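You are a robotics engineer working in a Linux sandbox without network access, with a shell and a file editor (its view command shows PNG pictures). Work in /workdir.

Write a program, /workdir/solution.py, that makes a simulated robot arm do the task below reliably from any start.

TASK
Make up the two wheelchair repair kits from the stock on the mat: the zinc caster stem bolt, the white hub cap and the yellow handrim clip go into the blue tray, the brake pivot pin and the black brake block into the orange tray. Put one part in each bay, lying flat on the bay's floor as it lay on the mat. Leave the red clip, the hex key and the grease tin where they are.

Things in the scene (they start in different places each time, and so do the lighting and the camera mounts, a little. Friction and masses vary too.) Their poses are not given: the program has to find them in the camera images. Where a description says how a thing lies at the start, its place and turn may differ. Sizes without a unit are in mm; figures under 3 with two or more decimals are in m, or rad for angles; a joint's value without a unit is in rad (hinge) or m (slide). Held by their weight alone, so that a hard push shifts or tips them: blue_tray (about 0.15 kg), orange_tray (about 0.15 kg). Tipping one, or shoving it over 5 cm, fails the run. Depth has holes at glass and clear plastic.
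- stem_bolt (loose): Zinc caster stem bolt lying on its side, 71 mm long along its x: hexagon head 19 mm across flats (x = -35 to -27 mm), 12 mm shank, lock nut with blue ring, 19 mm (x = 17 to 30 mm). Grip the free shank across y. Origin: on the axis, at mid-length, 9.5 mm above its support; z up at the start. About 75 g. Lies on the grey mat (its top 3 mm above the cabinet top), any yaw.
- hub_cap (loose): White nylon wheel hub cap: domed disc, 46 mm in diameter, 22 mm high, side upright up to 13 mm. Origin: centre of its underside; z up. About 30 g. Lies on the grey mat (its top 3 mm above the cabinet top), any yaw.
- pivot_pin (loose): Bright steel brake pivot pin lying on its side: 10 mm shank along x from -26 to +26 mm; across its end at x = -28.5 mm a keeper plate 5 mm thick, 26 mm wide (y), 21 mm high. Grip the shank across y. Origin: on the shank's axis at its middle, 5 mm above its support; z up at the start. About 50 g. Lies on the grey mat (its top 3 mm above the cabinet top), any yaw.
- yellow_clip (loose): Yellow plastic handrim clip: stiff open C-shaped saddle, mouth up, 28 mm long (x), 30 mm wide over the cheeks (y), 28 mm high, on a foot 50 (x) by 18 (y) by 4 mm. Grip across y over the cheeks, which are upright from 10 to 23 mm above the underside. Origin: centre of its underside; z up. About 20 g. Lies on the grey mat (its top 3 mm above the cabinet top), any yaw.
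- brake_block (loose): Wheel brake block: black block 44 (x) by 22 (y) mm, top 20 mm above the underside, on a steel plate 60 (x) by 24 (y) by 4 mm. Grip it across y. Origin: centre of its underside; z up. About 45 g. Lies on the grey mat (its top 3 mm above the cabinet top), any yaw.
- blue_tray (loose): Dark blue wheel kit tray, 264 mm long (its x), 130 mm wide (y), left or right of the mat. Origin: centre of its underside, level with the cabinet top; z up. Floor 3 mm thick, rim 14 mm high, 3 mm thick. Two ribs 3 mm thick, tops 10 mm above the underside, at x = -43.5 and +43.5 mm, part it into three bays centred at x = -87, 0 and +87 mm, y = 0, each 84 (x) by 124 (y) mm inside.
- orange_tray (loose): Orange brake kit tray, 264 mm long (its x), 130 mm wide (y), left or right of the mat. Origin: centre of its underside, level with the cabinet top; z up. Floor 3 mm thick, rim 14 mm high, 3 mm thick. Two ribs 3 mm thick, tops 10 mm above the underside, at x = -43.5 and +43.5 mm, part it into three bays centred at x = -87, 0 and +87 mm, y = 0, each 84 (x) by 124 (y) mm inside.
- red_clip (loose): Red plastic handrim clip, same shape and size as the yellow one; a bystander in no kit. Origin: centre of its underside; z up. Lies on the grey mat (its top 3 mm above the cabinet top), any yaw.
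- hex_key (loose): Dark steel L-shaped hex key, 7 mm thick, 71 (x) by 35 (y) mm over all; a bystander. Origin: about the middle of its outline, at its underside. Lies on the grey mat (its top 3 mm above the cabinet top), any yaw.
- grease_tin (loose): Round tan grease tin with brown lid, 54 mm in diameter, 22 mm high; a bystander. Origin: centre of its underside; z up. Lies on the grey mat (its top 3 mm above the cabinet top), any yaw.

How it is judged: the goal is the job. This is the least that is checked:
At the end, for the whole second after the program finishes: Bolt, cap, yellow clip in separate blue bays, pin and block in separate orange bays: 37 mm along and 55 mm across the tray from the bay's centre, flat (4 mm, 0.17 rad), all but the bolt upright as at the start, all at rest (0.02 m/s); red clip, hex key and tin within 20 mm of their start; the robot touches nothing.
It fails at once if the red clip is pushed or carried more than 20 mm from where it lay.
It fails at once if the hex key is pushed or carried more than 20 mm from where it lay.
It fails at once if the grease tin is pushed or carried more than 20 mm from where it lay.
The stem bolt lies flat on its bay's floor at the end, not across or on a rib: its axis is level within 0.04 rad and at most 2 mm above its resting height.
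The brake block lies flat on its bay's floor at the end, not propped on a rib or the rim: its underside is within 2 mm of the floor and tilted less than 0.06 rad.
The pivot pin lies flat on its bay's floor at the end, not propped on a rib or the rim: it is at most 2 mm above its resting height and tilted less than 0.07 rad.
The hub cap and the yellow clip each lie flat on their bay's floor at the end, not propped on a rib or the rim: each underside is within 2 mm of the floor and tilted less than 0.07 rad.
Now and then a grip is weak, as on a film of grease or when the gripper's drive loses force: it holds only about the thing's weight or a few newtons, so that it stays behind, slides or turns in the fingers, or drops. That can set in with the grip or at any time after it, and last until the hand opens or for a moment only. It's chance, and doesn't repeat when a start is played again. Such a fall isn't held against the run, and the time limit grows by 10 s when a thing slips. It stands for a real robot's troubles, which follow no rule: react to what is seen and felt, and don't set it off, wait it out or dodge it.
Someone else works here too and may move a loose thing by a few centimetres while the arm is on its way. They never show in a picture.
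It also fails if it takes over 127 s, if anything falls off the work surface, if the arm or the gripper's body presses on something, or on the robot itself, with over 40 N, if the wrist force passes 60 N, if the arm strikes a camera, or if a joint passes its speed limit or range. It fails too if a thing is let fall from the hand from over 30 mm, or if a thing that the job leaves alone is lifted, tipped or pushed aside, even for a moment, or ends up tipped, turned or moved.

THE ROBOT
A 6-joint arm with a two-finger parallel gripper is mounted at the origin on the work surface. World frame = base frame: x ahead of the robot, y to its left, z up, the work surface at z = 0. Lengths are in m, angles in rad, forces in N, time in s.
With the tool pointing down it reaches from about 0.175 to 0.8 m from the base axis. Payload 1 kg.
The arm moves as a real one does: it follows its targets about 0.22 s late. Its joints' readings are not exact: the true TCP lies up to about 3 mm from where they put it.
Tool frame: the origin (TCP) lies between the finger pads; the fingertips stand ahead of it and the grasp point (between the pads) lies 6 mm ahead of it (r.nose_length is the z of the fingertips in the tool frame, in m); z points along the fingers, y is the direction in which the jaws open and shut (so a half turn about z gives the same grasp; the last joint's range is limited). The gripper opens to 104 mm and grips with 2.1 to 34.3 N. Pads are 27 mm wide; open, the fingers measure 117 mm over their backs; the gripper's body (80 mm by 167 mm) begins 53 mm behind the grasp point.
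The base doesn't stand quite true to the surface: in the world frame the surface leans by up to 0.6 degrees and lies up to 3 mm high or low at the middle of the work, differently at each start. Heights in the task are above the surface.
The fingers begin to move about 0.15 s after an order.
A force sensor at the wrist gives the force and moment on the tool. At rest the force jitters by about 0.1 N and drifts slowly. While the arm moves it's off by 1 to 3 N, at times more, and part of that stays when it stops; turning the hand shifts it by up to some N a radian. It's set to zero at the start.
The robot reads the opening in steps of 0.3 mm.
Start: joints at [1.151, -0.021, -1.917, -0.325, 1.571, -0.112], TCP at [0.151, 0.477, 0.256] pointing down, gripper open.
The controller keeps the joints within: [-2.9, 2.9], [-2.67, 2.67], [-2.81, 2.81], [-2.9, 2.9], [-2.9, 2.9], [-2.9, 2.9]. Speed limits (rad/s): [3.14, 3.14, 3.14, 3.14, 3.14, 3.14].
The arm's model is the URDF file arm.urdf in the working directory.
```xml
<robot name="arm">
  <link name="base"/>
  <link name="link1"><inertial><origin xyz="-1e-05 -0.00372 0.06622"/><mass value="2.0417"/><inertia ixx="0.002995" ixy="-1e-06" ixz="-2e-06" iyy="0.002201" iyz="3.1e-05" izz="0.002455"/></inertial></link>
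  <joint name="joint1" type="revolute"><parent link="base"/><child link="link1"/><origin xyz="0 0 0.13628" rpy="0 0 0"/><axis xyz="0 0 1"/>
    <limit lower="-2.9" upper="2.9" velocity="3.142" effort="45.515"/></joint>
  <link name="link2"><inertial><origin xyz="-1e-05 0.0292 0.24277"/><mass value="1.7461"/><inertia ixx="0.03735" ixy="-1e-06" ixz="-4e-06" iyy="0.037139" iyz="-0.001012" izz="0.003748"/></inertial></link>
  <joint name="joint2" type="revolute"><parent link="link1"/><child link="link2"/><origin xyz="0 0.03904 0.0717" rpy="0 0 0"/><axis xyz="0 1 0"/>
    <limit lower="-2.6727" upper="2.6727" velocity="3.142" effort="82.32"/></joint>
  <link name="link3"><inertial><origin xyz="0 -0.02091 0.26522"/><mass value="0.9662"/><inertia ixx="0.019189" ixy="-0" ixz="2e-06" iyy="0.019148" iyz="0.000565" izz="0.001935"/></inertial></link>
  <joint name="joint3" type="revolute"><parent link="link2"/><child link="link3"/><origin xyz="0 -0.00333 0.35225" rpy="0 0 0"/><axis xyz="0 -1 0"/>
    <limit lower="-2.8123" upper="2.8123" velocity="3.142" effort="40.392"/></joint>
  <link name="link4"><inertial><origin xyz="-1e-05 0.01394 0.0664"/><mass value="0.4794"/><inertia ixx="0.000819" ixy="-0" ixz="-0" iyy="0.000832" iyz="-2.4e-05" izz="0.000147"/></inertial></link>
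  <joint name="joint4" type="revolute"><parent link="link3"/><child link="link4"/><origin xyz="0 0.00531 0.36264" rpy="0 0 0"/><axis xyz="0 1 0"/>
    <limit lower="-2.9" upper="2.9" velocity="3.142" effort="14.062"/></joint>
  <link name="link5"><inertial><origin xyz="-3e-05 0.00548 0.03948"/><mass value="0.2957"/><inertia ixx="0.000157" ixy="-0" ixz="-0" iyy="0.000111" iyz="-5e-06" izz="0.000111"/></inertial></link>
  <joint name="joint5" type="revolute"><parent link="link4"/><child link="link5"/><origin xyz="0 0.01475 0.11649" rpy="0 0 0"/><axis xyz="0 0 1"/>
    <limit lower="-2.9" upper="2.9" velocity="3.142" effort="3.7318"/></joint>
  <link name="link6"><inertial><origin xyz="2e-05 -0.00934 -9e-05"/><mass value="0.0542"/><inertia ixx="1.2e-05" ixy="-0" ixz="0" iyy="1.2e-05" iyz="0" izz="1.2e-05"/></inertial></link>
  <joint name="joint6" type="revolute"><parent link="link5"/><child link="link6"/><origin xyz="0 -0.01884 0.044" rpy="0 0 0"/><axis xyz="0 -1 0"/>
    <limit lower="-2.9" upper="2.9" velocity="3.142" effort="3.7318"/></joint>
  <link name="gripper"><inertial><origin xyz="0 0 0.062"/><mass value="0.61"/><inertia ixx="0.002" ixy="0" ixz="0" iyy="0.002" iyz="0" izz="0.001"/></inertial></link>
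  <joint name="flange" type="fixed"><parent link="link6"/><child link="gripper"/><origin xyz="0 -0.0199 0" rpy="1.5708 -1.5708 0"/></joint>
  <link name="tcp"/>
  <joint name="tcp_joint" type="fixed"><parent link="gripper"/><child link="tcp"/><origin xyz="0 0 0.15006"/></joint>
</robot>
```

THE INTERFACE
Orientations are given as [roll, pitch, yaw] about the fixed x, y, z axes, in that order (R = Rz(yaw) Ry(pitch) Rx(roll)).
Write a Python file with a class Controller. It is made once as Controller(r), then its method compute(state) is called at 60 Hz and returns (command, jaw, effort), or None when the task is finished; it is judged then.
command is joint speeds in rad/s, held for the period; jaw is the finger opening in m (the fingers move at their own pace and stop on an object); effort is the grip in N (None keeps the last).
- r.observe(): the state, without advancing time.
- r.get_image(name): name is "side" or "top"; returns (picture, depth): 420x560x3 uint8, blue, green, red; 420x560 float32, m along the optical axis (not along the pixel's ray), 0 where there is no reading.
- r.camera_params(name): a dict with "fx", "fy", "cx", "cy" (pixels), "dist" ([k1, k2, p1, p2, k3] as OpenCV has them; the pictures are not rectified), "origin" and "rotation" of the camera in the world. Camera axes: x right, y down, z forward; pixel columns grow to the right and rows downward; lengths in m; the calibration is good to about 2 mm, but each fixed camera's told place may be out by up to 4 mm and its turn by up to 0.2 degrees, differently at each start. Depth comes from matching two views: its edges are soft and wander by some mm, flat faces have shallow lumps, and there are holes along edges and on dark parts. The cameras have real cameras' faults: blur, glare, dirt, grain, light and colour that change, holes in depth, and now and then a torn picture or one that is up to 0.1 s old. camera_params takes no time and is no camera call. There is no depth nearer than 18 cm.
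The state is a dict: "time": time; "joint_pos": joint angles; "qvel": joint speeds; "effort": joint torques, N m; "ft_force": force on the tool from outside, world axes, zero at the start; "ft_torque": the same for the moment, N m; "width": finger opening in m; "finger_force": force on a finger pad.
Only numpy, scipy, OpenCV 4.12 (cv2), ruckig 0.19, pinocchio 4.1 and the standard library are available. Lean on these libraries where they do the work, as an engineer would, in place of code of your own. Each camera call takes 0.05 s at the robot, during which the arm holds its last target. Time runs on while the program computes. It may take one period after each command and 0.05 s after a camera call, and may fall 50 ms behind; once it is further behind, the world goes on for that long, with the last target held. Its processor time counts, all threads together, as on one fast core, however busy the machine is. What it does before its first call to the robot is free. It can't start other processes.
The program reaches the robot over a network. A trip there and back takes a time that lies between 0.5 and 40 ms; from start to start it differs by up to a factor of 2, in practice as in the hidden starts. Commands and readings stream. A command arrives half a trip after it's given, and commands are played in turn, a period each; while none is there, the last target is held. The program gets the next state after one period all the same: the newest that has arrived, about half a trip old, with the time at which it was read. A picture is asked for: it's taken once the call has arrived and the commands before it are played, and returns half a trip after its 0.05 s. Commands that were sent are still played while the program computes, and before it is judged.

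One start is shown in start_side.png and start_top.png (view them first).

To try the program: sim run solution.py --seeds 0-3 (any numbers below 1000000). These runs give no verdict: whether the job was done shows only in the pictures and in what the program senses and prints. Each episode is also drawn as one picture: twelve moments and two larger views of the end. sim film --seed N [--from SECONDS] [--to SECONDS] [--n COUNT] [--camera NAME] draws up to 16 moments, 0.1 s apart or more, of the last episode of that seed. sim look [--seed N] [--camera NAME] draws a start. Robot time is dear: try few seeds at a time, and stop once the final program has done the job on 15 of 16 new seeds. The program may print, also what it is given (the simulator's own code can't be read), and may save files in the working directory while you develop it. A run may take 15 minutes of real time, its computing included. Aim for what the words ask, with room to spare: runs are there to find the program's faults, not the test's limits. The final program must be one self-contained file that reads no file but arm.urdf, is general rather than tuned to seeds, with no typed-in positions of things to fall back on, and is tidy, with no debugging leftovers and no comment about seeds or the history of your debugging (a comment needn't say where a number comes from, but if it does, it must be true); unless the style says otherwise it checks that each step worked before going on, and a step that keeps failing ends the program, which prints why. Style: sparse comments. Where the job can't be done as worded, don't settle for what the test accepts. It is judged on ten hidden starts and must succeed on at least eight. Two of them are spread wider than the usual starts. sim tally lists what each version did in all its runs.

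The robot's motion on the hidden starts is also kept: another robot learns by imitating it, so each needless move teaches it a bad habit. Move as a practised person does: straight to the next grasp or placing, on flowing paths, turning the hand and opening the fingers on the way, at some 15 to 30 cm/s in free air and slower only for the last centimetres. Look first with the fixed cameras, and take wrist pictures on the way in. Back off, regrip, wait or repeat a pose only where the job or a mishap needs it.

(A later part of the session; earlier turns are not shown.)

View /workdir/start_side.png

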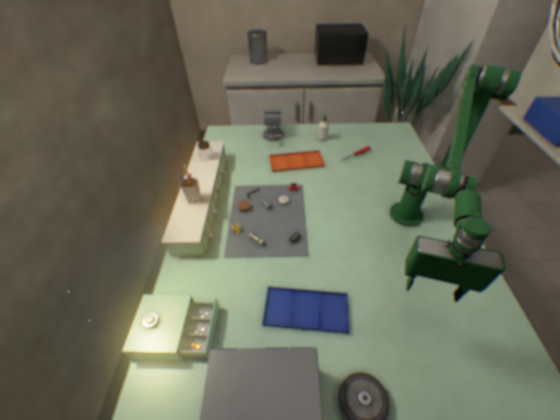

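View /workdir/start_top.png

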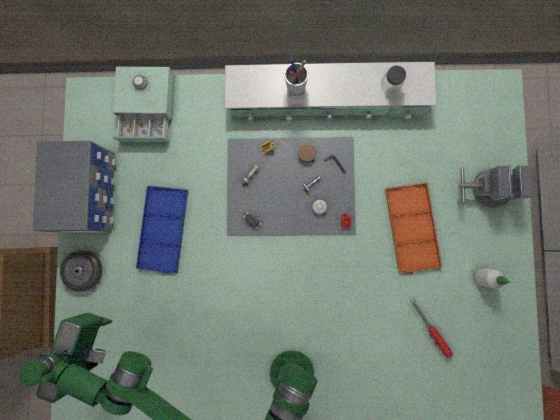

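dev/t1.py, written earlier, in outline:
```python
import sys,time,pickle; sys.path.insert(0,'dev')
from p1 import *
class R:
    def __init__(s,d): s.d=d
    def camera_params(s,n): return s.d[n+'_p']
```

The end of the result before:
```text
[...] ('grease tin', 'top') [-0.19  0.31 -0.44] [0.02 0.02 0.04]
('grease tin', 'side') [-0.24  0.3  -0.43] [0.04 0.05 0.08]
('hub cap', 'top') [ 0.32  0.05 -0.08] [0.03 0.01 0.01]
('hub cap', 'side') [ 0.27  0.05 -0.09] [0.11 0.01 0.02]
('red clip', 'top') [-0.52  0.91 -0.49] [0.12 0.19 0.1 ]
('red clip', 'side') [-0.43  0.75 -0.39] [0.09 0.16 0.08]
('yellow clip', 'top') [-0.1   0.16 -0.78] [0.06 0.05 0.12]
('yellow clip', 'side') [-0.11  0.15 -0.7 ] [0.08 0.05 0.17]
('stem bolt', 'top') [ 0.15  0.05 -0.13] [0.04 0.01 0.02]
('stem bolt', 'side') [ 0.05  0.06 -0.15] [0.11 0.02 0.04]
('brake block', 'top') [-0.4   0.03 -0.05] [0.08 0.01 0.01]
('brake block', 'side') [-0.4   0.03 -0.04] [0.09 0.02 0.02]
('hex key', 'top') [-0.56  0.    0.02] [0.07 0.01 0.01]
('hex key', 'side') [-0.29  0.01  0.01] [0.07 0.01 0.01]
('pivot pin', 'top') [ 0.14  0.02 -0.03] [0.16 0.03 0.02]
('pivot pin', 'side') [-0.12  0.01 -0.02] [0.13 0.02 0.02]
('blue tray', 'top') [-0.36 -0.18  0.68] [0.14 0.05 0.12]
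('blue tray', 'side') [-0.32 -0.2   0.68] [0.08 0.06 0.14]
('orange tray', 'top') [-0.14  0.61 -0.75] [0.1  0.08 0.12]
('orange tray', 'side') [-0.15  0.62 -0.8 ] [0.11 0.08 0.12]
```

View /workdir/pics/a.png

```bash
cd /workdir; cat > dev/prof.py <<'E'
import sys,cProfile,pstats; sys.path.insert(0,'dev')
from t1 import *
d=pickle.load(open(f'data/s1.pkl','rb')); sc=Scene(R(d))
cProfile.run("sc.survey({n:d[n][:3] for n in ('top','side')})",'/tmp/p'); pstats.Stats('/tmp/p').sort_stats('cumtime').print_stats(28)
E
OPENBLAS_NUM_THREADS=1 python3 dev/prof.py | cut -c1-130
```

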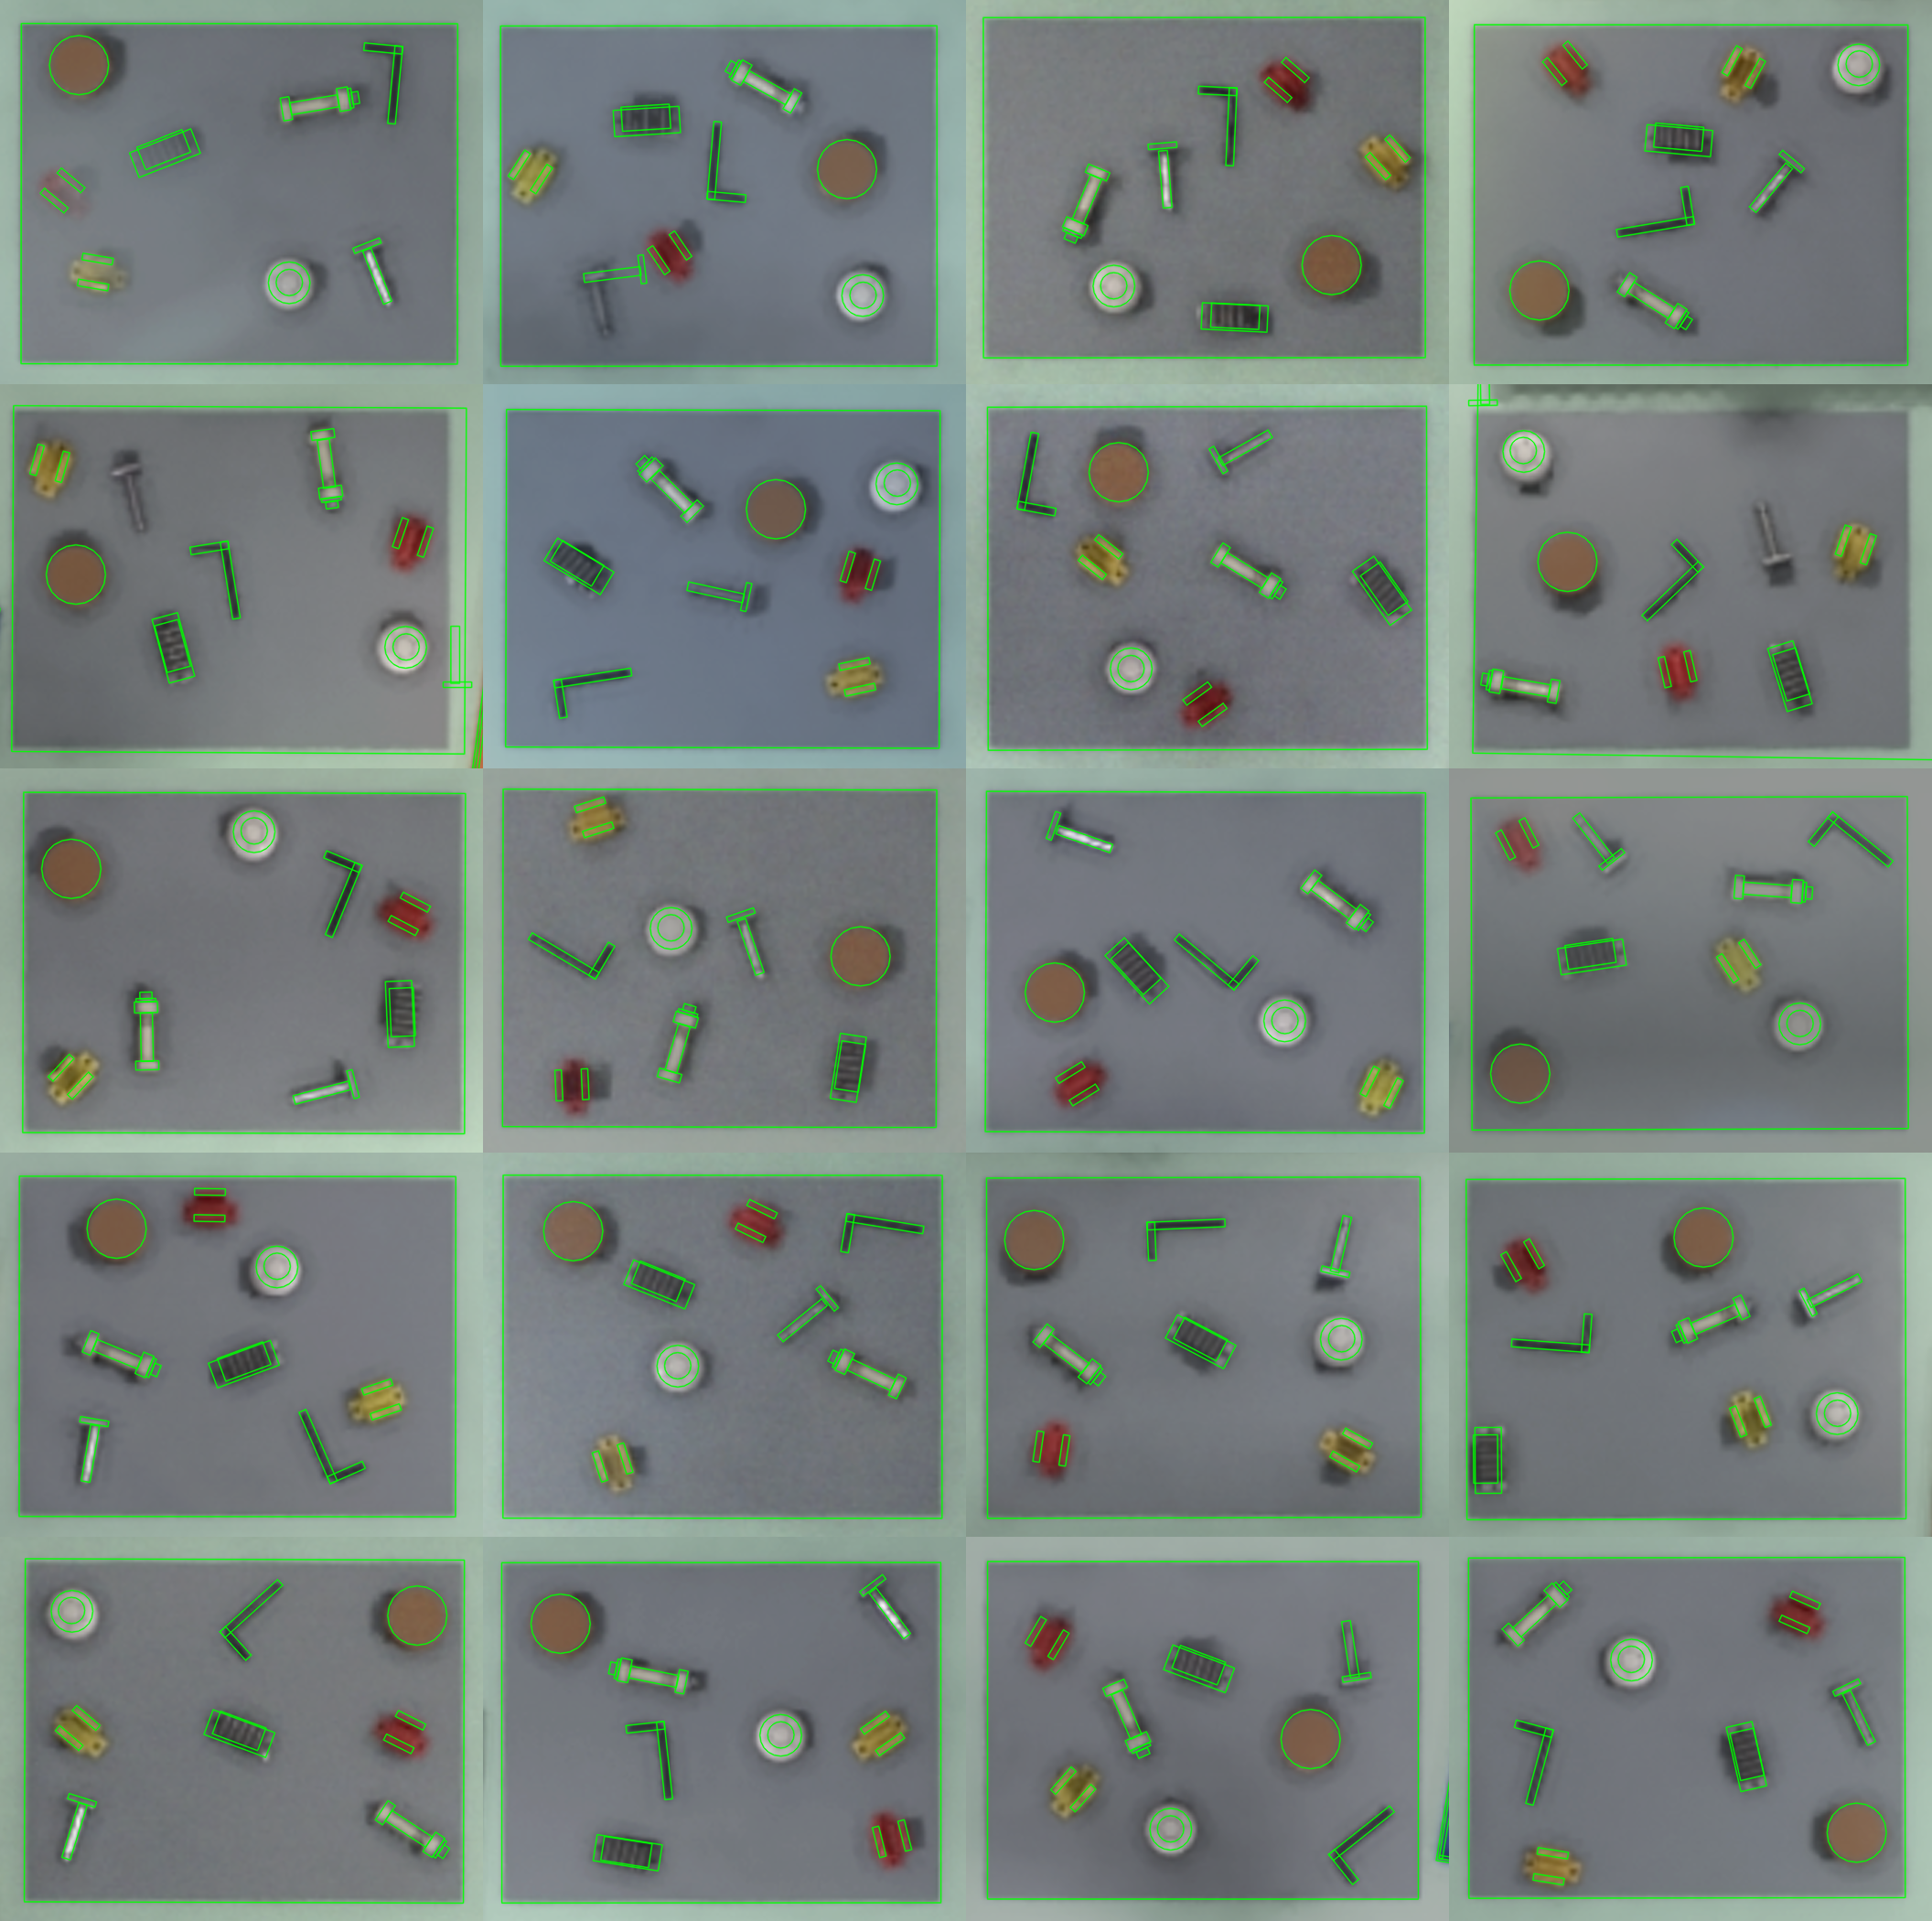

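```text
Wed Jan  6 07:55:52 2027    /tmp/p

         100709 function calls (100676 primitive calls) in 1.852 seconds

   Ordered by: cumulative time
   List reduced from 445 to 28 due to restriction <28>

   ncalls  tottime  percall  cumtime  percall filename:lineno(function)
      4/1    0.000    0.000    1.852    1.852 {built-in method builtins.exec}
        1    0.000    0.000    1.852    1.852 <string>:1(<module>)
        1    0.001    0.001    1.852    1.852 /workdir/dev/p1.py:302(survey)
       32    0.005    0.000    1.579    0.049 /workdir/dev/p1.py:364(locate)
       36    0.004    0.000    1.575    0.044 /workdir/dev/p1.py:254(match)
      505    0.002    0.000    1.558    0.003 /workdir/dev/p1.py:258(peak)
      298    0.016    0.000    1.551    0.005 {built-in method builtins.sum}
      824    0.004    0.000    1.534    0.002 /workdir/dev/p1.py:260(<genexpr>)
      530    1.267    0.002    1.267    0.002 {matchTemplate}
      212    0.001    0.000    1.266    0.006 {built-in method builtins.max}
      530    0.039    0.000    0.262    0.000 /workdir/dev/p1.py:95(template)
        4    0.000    0.000    0.120    0.030 /workdir/dev/p1.py:356(locate_sheet)
       48    0.026    0.001    0.101    0.002 /workdir/dev/p1.py:232(evidence)
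        2    0.000    0.000    0.080    0.040 /workdir/dev/p1.py:351(find_tray)
     1617    0.001    0.000    0.074    0.000 /workdir/dev/p1.py:62(blur)
     1617    0.073    0.000    0.073    0.000 {GaussianBlur}
     3316    0.021    0.000    0.062    0.000 /workdir/dev/p1.py:66(fill)
        2    0.008    0.004    0.054    0.027 /workdir/dev/p1.py:173(fit_surface)
      302    0.011    0.000    0.046    0.000 /workdir/dev/p1.py:116(draw)
        2    0.034    0.017    0.040    0.020 /workdir/dev/p1.py:168(cloud)
        2    0.016    0.008    0.033    0.017 /workdir/dev/p1.py:210(separate)
        4    0.005    0.001    0.030    0.007 /workdir/dev/p1.py:199(__init__)
     2085    0.020    0.000    0.025    0.000 /workdir/dev/p1.py:35(turned)
     3693    0.022    0.000    0.022    0.000 /workdir/dev/p1.py:104(<genexpr>)
        1    0.002    0.002    0.022    0.022 /workdir/dev/p1.py:339(find_mat)
```

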